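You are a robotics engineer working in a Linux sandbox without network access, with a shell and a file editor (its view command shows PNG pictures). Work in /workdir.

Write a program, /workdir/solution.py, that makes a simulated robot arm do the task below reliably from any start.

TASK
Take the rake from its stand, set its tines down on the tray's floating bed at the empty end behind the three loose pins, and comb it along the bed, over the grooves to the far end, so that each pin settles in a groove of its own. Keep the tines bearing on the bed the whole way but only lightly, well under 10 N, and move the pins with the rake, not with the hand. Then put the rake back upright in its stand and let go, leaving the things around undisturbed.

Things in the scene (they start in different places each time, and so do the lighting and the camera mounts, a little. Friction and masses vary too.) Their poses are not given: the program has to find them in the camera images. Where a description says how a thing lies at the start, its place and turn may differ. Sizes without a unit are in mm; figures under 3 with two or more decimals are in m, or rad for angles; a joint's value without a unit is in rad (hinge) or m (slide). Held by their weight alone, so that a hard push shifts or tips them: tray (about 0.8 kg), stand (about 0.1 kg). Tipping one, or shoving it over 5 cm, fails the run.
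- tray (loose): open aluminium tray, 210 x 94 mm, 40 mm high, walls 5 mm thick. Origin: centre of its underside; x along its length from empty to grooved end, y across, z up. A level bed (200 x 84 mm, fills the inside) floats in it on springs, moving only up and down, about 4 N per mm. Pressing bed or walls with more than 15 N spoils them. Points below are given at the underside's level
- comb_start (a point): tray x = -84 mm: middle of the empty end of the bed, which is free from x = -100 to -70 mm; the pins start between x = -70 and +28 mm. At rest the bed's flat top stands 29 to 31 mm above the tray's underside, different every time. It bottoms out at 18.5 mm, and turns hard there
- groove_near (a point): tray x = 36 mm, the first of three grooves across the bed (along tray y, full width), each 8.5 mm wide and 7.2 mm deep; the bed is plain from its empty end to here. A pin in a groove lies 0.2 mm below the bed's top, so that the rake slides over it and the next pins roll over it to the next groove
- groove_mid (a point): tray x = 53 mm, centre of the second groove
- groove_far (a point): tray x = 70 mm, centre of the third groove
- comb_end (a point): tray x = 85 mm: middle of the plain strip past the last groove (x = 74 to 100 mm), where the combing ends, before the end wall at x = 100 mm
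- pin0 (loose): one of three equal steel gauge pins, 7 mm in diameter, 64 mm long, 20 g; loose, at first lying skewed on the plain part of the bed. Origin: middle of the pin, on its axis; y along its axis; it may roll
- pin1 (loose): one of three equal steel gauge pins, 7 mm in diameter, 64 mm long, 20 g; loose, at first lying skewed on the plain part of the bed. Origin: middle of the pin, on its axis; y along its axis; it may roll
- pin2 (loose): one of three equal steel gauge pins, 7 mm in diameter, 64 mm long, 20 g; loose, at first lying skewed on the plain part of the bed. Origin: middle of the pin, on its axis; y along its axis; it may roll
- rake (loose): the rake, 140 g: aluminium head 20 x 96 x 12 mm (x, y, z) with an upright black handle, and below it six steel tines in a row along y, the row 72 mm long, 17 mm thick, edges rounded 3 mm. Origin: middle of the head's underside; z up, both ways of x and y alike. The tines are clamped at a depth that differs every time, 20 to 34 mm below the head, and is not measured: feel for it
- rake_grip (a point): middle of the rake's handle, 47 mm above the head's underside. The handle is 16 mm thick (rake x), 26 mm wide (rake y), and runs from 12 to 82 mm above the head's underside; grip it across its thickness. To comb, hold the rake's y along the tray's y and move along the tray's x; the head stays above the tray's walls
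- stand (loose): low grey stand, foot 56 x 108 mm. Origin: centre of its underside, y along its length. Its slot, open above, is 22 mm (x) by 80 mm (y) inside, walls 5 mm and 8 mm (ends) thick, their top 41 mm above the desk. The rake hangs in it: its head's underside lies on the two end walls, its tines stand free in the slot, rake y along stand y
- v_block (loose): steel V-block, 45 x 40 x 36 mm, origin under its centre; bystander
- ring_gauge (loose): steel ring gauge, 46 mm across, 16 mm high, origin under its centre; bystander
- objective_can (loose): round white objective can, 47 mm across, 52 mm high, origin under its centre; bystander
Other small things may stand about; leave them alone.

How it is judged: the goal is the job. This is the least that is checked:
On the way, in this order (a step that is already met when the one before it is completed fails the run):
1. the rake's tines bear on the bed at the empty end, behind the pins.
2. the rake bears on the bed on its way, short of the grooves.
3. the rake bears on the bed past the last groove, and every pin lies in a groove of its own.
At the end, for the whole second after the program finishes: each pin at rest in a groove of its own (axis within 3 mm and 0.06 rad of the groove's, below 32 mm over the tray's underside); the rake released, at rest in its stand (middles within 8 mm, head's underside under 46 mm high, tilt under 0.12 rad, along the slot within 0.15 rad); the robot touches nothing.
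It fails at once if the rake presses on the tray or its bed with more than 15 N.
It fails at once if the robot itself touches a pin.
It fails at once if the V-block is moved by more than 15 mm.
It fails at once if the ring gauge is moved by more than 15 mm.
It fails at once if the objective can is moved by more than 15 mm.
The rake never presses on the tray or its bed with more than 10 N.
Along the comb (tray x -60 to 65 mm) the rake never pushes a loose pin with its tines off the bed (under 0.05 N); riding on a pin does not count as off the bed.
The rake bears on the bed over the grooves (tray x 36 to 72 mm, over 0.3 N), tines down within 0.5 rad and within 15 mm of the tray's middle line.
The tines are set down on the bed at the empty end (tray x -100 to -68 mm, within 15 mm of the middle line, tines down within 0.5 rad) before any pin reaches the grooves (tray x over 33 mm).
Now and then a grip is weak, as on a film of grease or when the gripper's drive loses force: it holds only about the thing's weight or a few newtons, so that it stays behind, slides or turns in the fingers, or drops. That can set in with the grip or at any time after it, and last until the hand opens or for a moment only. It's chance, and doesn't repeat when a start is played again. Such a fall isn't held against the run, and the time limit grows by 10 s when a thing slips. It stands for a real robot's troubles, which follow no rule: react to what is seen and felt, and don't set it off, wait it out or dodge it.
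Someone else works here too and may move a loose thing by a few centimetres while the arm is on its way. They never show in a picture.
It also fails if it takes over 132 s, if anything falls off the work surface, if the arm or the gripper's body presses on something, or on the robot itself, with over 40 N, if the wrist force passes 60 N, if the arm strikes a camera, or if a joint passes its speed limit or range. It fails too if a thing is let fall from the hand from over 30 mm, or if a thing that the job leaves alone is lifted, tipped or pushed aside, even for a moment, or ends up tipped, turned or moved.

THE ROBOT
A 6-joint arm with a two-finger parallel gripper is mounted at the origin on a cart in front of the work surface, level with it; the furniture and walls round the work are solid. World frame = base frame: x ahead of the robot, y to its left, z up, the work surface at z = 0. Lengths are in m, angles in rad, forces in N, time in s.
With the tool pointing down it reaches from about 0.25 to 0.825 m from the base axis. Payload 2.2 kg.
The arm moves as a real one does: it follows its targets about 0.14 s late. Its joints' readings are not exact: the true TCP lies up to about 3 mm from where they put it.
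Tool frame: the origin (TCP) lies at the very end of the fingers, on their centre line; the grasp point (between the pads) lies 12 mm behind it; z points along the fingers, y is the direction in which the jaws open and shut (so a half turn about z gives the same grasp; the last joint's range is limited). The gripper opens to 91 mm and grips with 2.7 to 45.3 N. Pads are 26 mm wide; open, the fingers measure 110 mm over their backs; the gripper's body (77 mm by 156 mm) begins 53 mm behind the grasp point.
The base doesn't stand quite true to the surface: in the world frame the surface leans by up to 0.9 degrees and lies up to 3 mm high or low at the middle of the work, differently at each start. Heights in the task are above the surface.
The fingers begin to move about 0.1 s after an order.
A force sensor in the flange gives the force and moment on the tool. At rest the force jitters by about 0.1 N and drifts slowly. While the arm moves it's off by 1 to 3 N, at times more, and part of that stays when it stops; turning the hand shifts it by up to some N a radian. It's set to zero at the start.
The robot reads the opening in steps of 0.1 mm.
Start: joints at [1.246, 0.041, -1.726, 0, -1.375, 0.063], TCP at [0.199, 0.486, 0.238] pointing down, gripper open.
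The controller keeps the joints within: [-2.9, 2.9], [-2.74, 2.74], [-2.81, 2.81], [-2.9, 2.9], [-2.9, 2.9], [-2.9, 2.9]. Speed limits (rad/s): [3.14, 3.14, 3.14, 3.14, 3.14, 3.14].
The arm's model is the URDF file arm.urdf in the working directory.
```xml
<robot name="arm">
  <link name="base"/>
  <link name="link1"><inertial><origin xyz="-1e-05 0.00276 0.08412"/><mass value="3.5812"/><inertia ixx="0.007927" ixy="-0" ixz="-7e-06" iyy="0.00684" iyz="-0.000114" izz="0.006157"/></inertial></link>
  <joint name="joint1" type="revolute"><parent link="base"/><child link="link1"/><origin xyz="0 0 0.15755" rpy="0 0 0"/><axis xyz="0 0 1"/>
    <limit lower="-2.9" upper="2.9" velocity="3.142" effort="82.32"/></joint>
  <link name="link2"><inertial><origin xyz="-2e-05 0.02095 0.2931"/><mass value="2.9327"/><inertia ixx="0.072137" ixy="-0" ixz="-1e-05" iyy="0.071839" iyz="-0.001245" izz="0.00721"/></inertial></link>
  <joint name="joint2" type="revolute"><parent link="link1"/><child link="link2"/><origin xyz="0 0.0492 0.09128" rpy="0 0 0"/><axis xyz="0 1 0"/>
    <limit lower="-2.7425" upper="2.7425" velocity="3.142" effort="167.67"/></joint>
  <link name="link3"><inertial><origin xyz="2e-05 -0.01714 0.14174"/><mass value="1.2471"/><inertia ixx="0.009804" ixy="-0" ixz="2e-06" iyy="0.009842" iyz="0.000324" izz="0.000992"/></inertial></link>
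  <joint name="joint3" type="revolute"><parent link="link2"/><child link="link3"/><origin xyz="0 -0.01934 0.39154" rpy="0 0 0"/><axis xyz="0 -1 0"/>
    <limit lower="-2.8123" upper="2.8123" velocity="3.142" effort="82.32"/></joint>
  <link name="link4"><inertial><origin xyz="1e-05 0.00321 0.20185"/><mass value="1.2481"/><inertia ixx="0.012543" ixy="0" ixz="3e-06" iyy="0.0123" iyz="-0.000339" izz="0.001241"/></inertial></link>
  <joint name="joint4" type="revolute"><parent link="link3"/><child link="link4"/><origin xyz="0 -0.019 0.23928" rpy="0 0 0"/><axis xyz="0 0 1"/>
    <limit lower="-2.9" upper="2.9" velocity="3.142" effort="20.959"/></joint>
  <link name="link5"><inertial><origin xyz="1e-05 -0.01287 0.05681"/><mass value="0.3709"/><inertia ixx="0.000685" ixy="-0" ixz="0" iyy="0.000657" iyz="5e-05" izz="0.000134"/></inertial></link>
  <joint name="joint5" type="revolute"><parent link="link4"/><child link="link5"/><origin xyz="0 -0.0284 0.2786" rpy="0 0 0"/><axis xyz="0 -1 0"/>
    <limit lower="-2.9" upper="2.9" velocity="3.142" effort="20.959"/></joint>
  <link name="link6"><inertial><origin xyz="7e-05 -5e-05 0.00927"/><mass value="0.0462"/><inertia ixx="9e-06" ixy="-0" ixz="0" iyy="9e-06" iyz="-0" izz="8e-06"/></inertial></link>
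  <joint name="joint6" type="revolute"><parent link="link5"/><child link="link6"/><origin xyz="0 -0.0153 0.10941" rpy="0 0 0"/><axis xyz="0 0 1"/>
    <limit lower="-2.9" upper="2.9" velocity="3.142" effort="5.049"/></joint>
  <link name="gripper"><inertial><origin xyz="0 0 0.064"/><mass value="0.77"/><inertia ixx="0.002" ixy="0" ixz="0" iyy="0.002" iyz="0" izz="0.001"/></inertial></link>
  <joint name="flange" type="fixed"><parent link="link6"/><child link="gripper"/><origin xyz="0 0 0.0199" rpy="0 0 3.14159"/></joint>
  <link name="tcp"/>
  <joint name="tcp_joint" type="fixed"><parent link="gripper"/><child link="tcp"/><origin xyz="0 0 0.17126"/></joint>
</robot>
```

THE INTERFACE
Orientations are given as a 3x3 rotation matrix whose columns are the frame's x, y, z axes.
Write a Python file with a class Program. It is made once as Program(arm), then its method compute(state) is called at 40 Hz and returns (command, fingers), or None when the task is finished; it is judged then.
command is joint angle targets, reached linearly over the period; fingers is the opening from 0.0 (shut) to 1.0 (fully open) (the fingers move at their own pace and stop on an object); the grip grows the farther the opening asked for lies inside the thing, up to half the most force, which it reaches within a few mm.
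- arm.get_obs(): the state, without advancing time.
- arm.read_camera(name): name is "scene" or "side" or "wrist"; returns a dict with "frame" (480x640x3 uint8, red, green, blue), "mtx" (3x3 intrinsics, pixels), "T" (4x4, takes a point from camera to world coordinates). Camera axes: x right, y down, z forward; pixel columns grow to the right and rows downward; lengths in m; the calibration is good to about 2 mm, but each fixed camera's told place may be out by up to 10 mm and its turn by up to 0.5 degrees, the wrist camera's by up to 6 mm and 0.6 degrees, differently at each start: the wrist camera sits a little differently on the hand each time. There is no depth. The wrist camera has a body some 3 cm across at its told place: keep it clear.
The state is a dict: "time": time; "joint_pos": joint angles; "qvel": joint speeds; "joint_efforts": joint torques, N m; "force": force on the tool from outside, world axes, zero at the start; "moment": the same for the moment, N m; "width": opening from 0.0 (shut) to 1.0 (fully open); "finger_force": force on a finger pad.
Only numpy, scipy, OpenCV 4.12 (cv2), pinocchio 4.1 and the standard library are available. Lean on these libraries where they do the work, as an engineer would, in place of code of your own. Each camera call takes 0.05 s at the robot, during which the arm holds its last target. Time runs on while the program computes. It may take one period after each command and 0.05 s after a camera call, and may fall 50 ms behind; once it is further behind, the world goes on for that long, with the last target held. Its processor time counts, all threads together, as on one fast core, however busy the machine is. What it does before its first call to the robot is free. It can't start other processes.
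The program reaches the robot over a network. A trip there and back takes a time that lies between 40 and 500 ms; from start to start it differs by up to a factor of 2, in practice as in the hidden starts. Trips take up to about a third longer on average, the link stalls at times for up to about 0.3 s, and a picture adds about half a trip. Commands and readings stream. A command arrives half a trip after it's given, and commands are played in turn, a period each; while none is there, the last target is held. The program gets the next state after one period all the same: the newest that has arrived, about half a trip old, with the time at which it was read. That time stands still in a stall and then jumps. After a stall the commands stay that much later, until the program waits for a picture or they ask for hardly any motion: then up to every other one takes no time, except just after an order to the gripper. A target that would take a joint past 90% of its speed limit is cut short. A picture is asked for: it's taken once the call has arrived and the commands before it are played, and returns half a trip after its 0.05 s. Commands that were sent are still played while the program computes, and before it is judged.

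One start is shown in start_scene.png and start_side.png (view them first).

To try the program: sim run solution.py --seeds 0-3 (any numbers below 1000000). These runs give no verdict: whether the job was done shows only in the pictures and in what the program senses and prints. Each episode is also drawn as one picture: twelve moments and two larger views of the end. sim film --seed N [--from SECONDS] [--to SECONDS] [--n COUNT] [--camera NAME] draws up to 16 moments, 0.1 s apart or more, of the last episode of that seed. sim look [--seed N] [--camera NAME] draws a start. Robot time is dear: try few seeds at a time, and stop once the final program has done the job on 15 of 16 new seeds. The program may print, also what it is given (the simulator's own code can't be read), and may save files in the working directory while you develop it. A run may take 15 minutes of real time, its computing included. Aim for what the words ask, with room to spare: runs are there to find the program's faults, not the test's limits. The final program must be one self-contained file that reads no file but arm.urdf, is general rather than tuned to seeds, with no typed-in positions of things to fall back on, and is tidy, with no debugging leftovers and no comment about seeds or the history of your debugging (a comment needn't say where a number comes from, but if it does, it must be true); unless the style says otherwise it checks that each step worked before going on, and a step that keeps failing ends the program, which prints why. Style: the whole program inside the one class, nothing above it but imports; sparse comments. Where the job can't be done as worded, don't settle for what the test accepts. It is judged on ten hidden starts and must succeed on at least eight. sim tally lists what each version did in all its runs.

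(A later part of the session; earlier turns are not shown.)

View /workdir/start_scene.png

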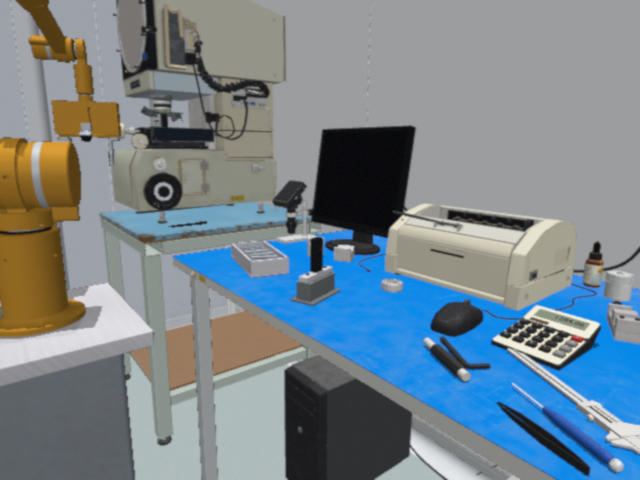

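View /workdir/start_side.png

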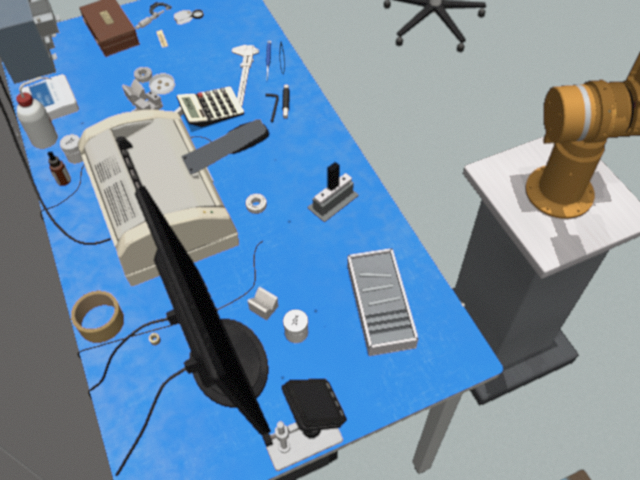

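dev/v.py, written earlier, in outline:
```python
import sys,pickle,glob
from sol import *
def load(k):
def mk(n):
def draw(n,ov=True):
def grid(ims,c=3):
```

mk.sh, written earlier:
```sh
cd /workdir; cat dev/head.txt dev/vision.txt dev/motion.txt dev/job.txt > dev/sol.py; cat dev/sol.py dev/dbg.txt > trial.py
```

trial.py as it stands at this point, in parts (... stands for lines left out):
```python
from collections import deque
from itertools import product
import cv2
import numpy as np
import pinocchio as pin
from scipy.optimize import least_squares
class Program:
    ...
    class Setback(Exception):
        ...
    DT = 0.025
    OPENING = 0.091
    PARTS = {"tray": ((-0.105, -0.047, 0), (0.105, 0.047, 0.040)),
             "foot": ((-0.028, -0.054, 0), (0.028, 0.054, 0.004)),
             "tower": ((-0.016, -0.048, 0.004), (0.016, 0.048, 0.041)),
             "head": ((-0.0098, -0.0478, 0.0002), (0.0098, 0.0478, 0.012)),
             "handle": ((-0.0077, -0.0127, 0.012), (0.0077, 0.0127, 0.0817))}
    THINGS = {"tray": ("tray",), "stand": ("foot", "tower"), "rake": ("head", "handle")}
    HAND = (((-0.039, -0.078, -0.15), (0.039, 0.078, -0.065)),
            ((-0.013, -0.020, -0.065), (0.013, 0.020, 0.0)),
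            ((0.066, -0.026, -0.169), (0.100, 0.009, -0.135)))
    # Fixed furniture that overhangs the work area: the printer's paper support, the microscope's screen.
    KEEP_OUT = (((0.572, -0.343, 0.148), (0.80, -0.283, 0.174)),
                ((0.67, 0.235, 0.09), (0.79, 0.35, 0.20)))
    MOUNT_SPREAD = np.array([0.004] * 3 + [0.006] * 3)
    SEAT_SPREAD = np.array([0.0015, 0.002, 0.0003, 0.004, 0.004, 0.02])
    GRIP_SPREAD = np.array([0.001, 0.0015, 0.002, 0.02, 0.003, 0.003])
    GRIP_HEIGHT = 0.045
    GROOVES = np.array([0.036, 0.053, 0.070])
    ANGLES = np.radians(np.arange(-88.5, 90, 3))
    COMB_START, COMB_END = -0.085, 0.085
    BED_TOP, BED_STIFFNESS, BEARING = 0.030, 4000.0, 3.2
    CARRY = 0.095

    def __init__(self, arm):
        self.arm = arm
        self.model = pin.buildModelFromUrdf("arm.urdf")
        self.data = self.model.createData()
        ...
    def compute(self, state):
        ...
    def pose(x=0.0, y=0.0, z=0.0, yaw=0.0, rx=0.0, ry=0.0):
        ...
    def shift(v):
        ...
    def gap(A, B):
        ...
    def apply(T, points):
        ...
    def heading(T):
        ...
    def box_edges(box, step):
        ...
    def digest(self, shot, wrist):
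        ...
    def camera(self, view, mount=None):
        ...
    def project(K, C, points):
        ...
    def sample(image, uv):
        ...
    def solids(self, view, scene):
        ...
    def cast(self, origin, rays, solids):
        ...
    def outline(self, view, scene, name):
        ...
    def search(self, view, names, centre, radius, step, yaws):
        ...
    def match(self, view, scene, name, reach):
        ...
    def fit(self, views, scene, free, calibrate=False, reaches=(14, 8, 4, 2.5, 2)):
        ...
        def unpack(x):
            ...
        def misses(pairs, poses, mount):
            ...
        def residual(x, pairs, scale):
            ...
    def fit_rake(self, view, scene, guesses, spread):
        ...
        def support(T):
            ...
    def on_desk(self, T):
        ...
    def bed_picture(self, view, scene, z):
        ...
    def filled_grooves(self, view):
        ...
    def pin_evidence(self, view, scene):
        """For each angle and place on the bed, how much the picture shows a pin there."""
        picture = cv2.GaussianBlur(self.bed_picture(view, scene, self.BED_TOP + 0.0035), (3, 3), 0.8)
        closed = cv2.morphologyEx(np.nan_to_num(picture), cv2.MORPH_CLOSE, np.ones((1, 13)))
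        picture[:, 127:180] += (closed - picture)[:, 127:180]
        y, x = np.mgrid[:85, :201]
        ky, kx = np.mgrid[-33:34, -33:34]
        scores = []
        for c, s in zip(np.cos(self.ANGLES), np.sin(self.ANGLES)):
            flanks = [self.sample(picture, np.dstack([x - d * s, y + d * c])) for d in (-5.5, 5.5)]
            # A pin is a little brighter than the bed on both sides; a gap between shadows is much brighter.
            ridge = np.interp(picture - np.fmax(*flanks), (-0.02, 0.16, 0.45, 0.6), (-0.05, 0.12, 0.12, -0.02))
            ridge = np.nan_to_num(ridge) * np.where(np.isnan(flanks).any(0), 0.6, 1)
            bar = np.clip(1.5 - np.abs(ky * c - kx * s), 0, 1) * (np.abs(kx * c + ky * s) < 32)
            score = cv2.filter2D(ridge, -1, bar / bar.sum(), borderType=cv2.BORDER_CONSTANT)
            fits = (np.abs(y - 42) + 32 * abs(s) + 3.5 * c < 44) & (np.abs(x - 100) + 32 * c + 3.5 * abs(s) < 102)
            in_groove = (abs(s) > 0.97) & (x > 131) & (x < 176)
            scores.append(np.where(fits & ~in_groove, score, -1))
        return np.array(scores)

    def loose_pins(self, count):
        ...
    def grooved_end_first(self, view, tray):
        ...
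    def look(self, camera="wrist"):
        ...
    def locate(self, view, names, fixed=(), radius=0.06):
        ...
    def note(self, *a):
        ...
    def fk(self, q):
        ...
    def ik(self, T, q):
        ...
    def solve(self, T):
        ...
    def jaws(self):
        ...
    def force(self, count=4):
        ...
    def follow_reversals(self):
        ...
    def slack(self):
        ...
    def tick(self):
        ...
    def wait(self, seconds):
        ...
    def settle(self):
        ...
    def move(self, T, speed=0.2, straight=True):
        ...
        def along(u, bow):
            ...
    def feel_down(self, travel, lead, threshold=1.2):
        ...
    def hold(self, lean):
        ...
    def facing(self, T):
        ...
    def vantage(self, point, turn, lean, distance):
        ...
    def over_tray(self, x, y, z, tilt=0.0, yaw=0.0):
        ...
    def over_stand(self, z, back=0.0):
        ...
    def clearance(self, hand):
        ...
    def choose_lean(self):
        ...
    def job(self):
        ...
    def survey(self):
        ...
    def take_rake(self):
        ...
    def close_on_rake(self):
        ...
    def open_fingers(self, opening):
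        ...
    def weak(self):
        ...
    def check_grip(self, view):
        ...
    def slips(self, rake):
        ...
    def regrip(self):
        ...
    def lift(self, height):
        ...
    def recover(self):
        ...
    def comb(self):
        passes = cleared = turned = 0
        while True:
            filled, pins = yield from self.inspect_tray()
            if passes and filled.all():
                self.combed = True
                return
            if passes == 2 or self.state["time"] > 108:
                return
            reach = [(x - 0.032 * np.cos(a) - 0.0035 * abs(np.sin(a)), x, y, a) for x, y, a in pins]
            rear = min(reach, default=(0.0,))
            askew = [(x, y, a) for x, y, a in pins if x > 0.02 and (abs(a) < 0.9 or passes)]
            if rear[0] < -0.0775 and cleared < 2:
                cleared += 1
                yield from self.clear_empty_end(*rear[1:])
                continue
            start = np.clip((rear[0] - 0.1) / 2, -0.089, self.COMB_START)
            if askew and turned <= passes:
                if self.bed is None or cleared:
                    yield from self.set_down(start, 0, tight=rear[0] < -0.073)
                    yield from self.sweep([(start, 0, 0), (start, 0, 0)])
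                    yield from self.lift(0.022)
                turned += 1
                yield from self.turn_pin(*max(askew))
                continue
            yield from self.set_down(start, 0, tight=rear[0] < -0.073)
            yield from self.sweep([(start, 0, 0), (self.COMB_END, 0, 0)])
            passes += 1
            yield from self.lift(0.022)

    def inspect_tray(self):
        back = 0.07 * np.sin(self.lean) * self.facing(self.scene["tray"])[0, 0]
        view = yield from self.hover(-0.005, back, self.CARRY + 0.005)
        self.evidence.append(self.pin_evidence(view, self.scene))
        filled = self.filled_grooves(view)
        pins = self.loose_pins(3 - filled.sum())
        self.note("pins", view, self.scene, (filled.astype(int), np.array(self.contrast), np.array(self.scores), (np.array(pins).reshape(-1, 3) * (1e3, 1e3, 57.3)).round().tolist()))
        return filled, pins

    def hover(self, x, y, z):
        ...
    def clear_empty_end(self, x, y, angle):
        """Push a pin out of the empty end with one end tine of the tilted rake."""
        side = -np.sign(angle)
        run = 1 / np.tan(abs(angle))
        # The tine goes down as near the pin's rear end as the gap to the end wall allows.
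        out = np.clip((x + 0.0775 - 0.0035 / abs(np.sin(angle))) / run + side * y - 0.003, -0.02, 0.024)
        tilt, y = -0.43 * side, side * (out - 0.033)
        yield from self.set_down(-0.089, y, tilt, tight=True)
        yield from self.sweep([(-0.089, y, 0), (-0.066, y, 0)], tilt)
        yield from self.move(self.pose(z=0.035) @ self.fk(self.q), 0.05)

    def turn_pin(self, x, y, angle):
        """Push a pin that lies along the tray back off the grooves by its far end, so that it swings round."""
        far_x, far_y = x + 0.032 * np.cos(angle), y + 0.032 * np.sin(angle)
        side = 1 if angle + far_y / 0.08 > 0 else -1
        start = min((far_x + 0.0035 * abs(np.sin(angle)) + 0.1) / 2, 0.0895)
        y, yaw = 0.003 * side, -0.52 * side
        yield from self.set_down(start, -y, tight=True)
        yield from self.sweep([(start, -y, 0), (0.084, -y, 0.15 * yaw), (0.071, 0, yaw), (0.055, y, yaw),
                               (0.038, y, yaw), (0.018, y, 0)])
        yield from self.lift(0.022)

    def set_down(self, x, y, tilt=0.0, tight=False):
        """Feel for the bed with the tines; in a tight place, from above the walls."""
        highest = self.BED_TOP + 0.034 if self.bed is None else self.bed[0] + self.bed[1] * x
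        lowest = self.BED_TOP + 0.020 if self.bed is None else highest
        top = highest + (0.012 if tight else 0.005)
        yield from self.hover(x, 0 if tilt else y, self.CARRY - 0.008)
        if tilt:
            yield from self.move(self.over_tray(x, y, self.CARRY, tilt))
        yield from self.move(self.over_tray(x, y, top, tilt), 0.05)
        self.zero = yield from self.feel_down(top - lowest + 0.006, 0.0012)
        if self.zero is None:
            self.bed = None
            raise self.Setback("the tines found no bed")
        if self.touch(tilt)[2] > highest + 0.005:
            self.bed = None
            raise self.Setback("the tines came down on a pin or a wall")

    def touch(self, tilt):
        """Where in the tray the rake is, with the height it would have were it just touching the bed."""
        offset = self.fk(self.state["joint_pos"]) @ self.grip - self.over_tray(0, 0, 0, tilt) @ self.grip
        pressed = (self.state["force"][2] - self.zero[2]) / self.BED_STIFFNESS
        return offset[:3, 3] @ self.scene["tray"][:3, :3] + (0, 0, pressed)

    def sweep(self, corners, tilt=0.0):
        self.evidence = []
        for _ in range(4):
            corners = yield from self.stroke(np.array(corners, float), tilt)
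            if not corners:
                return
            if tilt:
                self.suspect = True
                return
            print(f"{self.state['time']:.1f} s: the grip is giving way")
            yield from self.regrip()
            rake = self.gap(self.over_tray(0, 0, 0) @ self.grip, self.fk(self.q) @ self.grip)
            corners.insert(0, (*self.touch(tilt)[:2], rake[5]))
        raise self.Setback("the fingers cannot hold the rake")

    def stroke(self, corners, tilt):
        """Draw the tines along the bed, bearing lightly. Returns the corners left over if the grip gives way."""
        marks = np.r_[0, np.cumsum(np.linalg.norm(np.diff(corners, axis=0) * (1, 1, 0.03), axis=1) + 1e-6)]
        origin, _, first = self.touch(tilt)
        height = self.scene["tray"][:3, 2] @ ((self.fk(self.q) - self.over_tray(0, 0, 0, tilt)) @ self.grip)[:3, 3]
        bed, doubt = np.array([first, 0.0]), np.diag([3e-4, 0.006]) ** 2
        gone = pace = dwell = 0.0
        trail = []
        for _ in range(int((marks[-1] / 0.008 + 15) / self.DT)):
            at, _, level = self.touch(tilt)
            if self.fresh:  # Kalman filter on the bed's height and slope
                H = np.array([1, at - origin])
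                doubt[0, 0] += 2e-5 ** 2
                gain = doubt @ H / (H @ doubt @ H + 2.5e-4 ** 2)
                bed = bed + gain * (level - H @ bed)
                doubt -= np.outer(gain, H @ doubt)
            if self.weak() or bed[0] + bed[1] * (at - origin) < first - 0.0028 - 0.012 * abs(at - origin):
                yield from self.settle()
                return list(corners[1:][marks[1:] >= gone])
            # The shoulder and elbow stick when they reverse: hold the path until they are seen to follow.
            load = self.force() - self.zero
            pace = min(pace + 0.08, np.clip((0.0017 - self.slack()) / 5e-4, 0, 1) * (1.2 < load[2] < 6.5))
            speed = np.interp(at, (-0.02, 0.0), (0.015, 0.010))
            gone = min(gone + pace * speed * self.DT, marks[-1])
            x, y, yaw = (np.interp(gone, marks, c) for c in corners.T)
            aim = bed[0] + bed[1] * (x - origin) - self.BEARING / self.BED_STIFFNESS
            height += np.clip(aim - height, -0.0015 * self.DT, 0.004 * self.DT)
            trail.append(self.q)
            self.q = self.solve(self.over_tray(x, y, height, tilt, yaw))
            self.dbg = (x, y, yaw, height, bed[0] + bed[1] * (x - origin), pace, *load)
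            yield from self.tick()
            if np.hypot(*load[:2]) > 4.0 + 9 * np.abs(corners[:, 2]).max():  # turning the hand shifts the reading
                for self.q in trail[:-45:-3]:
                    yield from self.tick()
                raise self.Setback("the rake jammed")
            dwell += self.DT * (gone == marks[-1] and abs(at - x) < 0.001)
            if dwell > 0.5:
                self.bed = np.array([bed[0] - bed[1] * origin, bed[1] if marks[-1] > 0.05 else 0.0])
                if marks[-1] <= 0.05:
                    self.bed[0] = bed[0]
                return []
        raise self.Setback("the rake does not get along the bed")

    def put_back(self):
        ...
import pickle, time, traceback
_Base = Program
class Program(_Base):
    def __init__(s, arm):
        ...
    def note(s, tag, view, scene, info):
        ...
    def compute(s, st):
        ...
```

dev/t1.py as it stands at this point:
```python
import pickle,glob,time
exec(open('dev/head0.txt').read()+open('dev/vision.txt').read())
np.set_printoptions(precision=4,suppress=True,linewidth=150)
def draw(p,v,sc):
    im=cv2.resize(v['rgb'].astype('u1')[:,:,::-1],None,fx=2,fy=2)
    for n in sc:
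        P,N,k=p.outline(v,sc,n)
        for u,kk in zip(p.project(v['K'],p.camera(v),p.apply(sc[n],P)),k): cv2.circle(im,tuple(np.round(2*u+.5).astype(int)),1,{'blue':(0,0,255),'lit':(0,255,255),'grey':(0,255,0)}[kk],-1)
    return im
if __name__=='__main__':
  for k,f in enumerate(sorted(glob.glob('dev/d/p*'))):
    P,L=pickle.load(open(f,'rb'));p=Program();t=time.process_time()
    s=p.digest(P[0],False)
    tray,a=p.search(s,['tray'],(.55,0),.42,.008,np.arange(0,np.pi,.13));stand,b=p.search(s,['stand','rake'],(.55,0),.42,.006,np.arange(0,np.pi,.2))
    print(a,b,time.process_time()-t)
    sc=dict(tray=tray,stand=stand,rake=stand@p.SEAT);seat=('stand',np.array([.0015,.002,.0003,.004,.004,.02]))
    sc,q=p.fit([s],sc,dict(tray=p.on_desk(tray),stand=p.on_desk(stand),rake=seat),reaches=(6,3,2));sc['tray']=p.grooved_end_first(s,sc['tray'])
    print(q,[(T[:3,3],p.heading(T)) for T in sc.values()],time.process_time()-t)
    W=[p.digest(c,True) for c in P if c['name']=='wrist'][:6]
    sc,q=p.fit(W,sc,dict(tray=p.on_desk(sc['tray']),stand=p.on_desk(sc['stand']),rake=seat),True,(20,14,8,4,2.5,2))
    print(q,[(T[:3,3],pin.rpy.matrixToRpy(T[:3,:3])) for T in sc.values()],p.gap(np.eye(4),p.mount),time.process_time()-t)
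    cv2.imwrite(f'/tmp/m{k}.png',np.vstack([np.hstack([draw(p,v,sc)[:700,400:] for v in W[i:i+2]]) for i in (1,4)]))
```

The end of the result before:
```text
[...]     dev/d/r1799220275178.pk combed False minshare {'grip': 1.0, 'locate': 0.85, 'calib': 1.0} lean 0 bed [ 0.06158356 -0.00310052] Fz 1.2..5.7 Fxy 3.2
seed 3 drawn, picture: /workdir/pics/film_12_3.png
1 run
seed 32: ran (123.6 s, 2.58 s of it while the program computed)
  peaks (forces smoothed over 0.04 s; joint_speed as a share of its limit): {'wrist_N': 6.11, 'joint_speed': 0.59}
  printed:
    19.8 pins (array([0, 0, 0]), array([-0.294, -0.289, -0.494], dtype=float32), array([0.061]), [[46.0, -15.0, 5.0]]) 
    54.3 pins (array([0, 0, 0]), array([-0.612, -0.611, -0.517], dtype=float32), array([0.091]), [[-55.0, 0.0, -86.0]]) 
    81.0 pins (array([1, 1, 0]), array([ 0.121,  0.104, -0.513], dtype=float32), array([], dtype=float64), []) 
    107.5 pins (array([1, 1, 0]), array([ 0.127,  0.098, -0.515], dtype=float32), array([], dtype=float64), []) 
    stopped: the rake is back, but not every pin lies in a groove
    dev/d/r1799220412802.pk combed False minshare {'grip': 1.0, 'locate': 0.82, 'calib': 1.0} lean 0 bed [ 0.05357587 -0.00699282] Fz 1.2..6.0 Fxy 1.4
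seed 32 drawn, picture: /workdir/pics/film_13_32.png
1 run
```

```bash
cd /workdir; sim film --seed 3 --from 38 --to 53 --n 16 --camera wrist; sim film --seed 32 --from 40 --to 55 --n 16 --camera wrist; python - <<'E'
import sys;sys.path.insert(0,'dev')
from v import *
ims=[]
for k in (-2,-1):
    N,L=load(k);ims+=[cv2.resize((255*(draw(n,False)[130:370,140:520]/255.)**.55).astype('u1'),None,fx=1.6,fy=1.6) for n in N if n['tag']=='pins'][:3]
cv2.imwrite('/tmp/a.png',grid(ims,3));curves(L,'/tmp/b.png',20,82)
E
```

View /tmp/a.png

View /tmp/b.png

View /workdir/pics/part_2_3.png

```text
picture: /workdir/pics/part_2_3.png
picture: /workdir/pics/part_3_32.png
```

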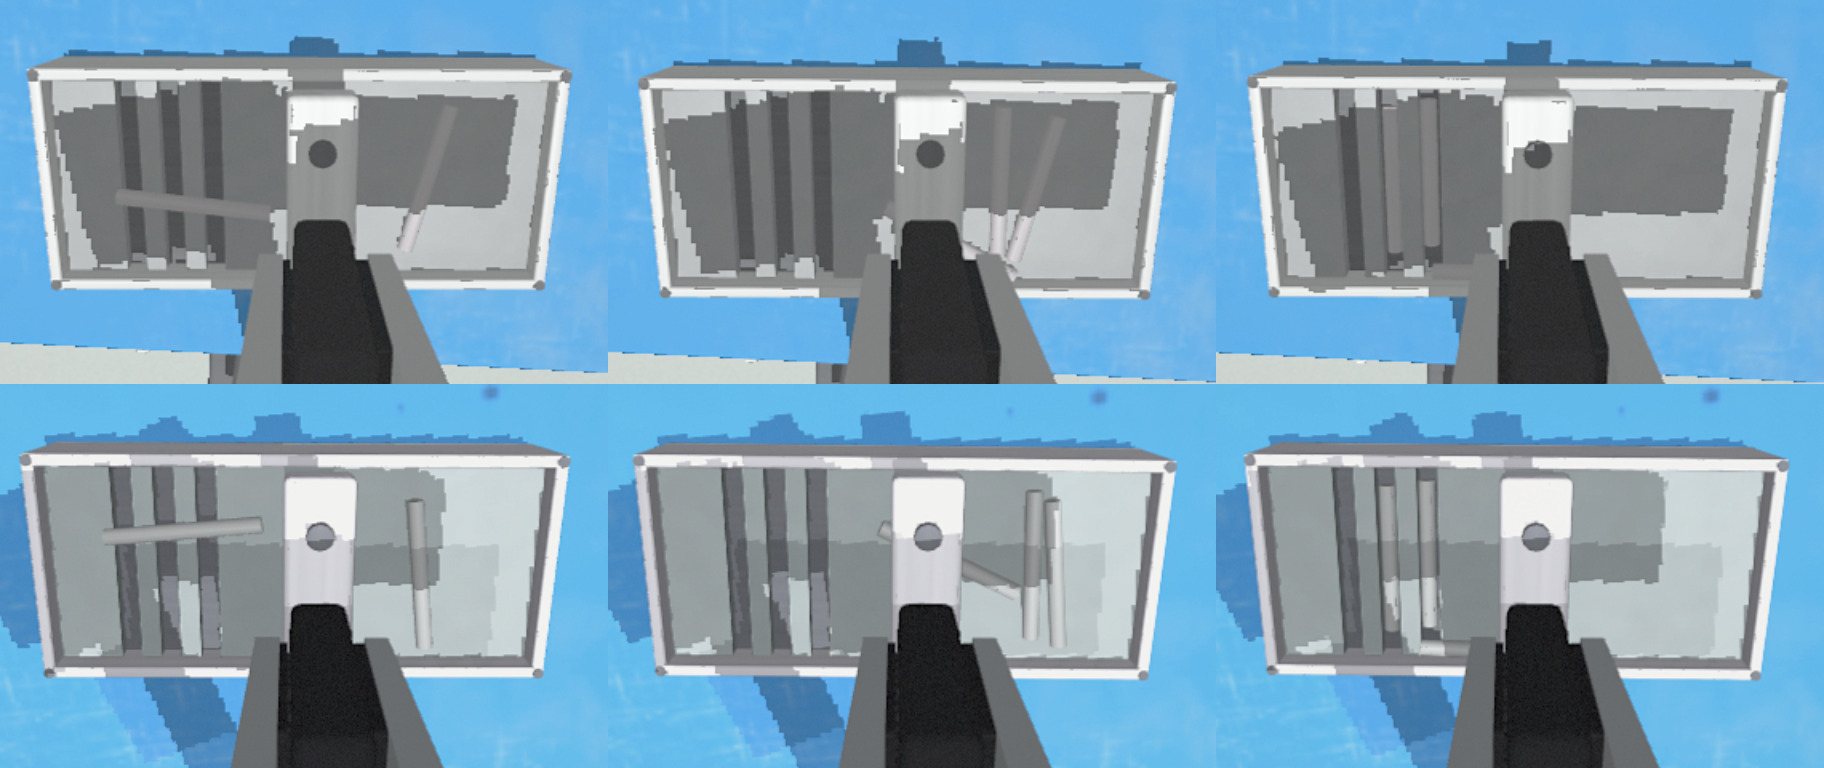

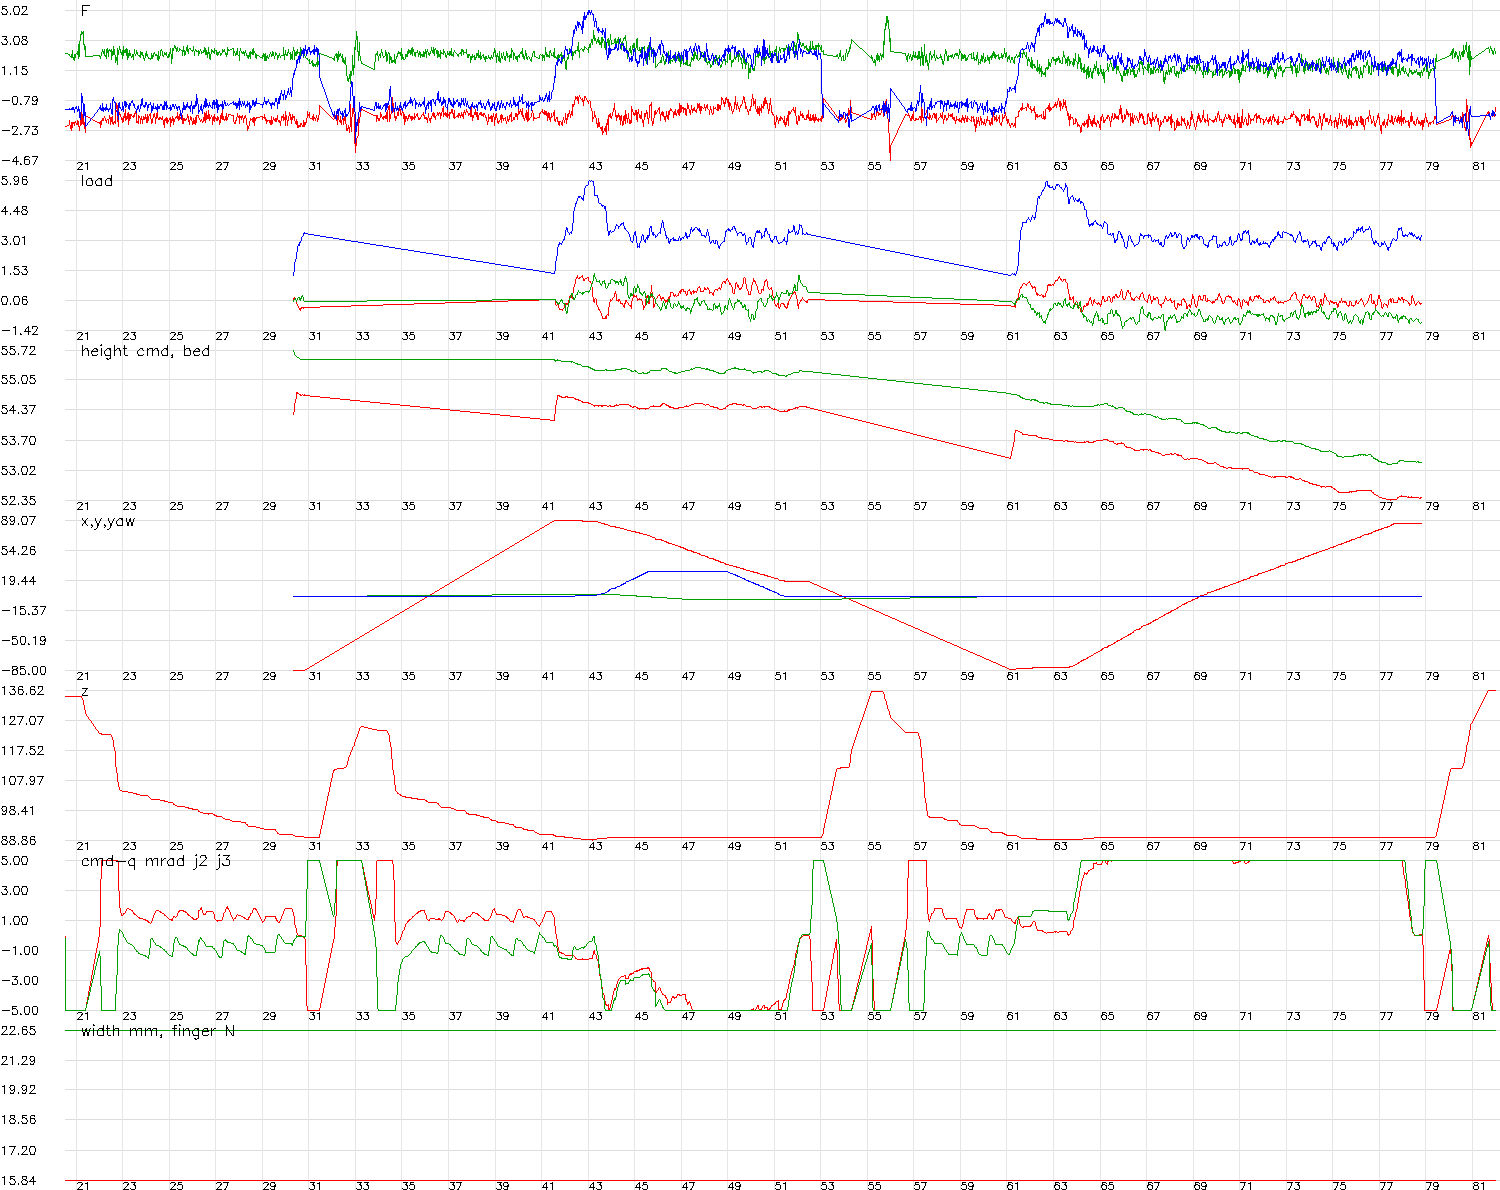

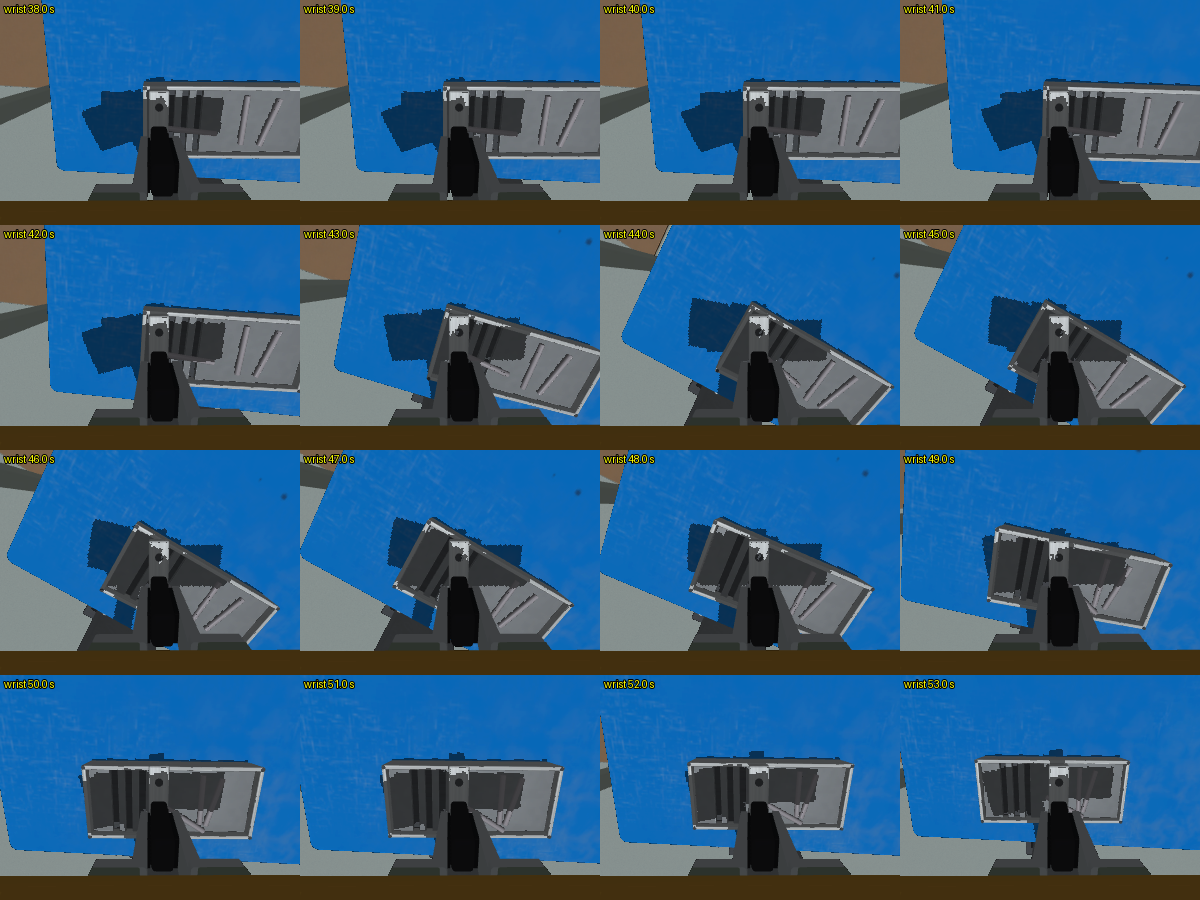

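```bash
cd /workdir; python - <<'E'
import sys;sys.path.insert(0,'dev')
from v import *
N,L=load(1);n=N[-1];p,v=mk(n);R=n['scene']['rake']
z,y=np.mgrid[20:-35:-.1,55:-55:-.1]*1e-3
P=p.apply(R,np.dstack([0*y-.0085,y,z]));uv=p.project(v['K'],p.camera(v),P).astype('f4')
im=cv2.remap(n['frame'][:,:,::-1],uv[...,0],uv[...,1],cv2.INTER_CUBIC);im=(255*(im/255.)**.6).astype('u1')
for k in range(-5,6): cv2.line(im,(550+100*k,520),(550+100*k,550),(0,0,255))
cv2.imwrite('/tmp/a.png',im)
E
```

View /tmp/a.png

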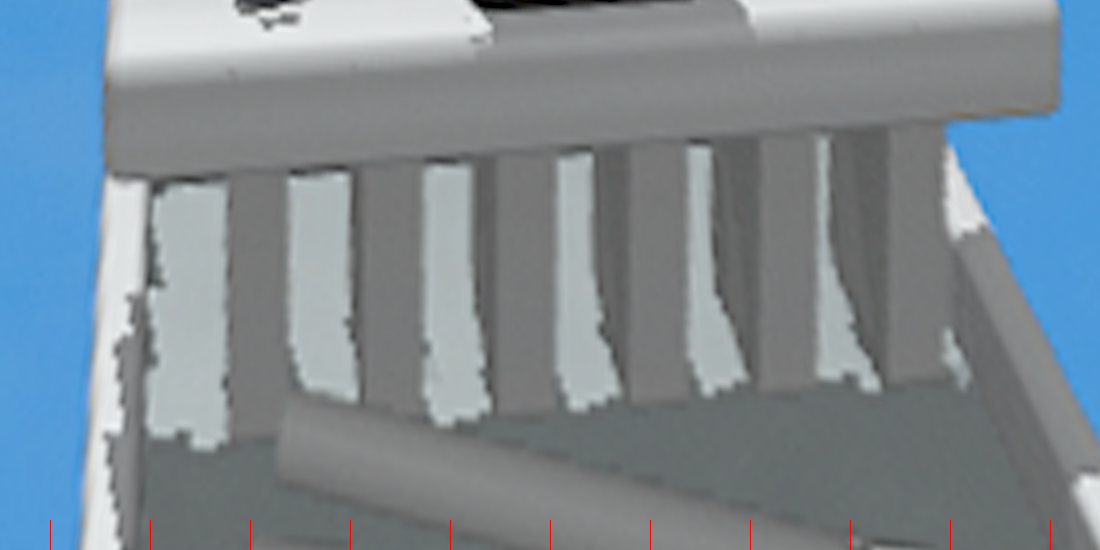

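```bash
cd /workdir; python - <<'E'
s=open('dev/job.txt').read()
a=s.index("    def turn_pin");b=s.index("    def touch")
s=s[:a]+'''    def turn_pin(self, x, y, angle):
        """Straddle a pin that lies along the tray with two tines, twist it round and take it off the grooves."""
        def room(yaw):
            return 0.0405 - 0.036 * np.cos(yaw) - 0.0085 * abs(np.sin(yaw))

        def miss(choice):
            off = abs(y + choice[0] * np.sin(angle) - choice[1] * np.cos(angle))
            return max(off - room(angle), 0) + 0.05 * (abs(choice[0]) + abs(choice[1]))

        along, slot = min(product((0, -0.007, 0.007), self.TINE_PITCH * np.arange(-2, 3)), key=miss)
        x, y = x + along * np.cos(angle), y + along * np.sin(angle)
        side = -np.sign(slot) or np.sign(angle)
        corners = []
        # The pin slides freely between the tines, so they only ever move across it.
        for yaw in np.linspace(angle, 1.25 * side, 12):
            limit = max(0.039 - 0.032 * abs(np.sin(yaw)) - 0.0035 * np.cos(yaw), 0)
            middle = np.clip(np.clip(y, -limit, limit) - slot * np.cos(yaw), -room(yaw), room(yaw))
            x, y = x - np.tan(yaw) * (middle + slot * np.cos(yaw) - y), middle + slot * np.cos(yaw)
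            corners.append((x + slot * np.sin(yaw), middle, yaw))
        back = max(x - 0.024, 0)
        x, y = x - back, y + back / np.tan(yaw)
        corners += [(x + slot * np.sin(yaw), y - slot * np.cos(yaw), yaw) for yaw in (yaw, 1.45 * side)]
        yield from self.set_down(*corners[0], tight=True, on_pin=True)
        yield from self.sweep(corners, on_pin=True)
        yield from self.lift(0.022)

    def set_down(self, x, y, yaw=0.0, tilt=0.0, tight=False, on_pin=False):
        """Feel for the bed with the tines; in a tight place, from above the walls."""
        highest = self.BED_TOP + 0.034 if self.bed is None else self.bed[0] + self.bed[1] * x
        lowest = self.BED_TOP + 0.020 if self.bed is None else highest
        top = highest + (0.012 if tight else 0.005)
        yield from self.hover(x, 0 if tilt else y, self.CARRY - 0.008)
        if tilt or yaw:
            yield from self.move(self.over_tray(x, y, self.CARRY - 0.008, tilt, yaw))
        yield from self.move(self.over_tray(x, y, top, tilt, yaw), 0.05)
        self.zero = yield from self.feel_down(top - lowest + 0.006, 0.0012)
        if self.zero is None:
            self.bed = None
            raise self.Setback("the tines found no bed")
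        print("touch", round(1e3 * (self.touch(tilt)[2] - highest), 1))
        if self.touch(tilt)[2] > highest + (0.0088 if on_pin else 0.005):
            raise self.Setback("the tines came down on a pin or a wall")

'''+s[b:]
s=s.replace("self.set_down(-0.089, y, tilt, tight=True)","self.set_down(-0.089, y, tilt=tilt, tight=True)")
s=s.replace("def sweep(self, corners, tilt=0.0):","def sweep(self, corners, tilt=0.0, on_pin=False):").replace("float), tilt)","float), tilt, on_pin)").replace("def stroke(self, corners, tilt):","def stroke(self, corners, tilt, on_pin):")
s=s.replace("first - 0.0028 - 0.012 * abs(at - origin)","first - 0.0028 - 0.012 * abs(at - origin) - 0.007 * on_pin")
s=s.replace('''                self.bed = np.array([bed[0] - bed[1] * origin, bed[1] if marks[-1] > 0.05 else 0.0])
                if marks[-1] <= 0.05:
                    self.bed[0] = bed[0]
''','''                if not on_pin:
                    slope = bed[1] * (marks[-1] > 0.1)
                    self.bed = np.array([bed[0] + bed[1] * (at - origin) - slope * at, slope])
''')
s=s.replace("(0.015, 0.010))","(0.018, 0.012))")
s=s.replace("np.abs(corners[:, 2]).max()","np.ptp(corners[:, 2])")
s=s.replace("if askew and turned <= passes:","if askew and turned < 2:").replace("if self.bed is None or cleared:","if not turned and not passes:")
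s=s.replace("self.hover(-0.005, back,","self.hover(-0.012, back,")
open('dev/job.txt','w').write(s)
s=open('dev/head.txt').read()
s=s.replace("    GRIP_HEIGHT = 0.045\n","    GRIP_HEIGHT, TINE_PITCH = 0.045, 0.0132\n").replace("4000.0, 3.2","4000.0, 3.0")
open('dev/head.txt','w').write(s)
s=open('dev/vision.txt').read()
s=s.replace("(-0.02, 0.16, 0.45, 0.6), (-0.05, 0.12, 0.12, -0.02)","(-0.02, 0.12, 0.45, 0.6), (-0.04, 0.12, 0.12, -0.02)")
open('dev/vision.txt','w').write(s)
E
cat > dev/w.py <<'E'
from v import *
ims=[]
for k in range(int(sys.argv[1]),0):
    N,L=load(k);a=[cv2.resize((255*(draw(n,False)[130:400,120:540]/255.)**.55).astype('u1'),None,fx=1.1,fy=1.1) for n in N if n['tag']=='pins'][:4];ims+=a+[np.zeros((297,462,3),'u1')]*(4-len(a))
cv2.imwrite('/tmp/a.png',grid(ims,4));curves(L,'/tmp/b.png',*map(float,sys.argv[2:]))
E
sh dev/mk.sh; sim run trial.py --seeds 32; python dev/w.py -1 20 85
```

View /tmp/a.png

View /tmp/b.png

```text
seed 32: ran (130.69 s, 2.42 s of it while the program computed)
  peaks (forces smoothed over 0.04 s; joint_speed as a share of its limit): {'wrist_N': 7.85, 'joint_speed': 0.6}
  printed:
    19.5 pins (array([0, 0, 0]), array([-0.607, -0.629, -0.493], dtype=float32), array([0.086, 0.052]), [[46.0, -15.0, 5.0], [-53.0, 5.0, -83.0]]) 
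    touch -9.3
    touch 5.6
    60.8 pins (array([0, 0, 0]), array([-0.518, -0.635, -0.508], dtype=float32), array([0.081, 0.058, 0.049]), [[-93.0, 6.0, 89.0], [-53.0, 7.0, -83.0], [27.0, -5.0, 83.0]]) 
    touch 2.1
    88.1 s: the rake does not get along the bed
    90.1 pins (array([0, 0, 0]), array([-0.529, -0.642, -0.503], dtype=float32), array([0.086, 0.067, 0.058]), [[-93.0, 6.0, -89.0], [-53.0, 7.0, -83.0], [27.0, -5.0, 83.0]]) 
    touch -1.6
    119.1 s: the rake does not get along the bed
    121.0 pins (array([0, 0, 0]), array([-0.573, -0.644, -0.509], dtype=float32), array([0.077, 0.064, 0.062]), [[-94.0, 11.0, -89.0], [-53.0, 7.0, -83.0], [27.0, -5.0, 83.0]]) 
    DEBUG CUT
    dev/d/r1799220694097.pk combed False minshare {'grip': 0.9, 'locate': 0.82, 'calib': 1.0} lean 0 bed [ 0.05461929 -0.        ] Fz 1.2..6.4 Fxy 2.9
seed 32 drawn, picture: /workdir/pics/film_14_32.png
1 run
```

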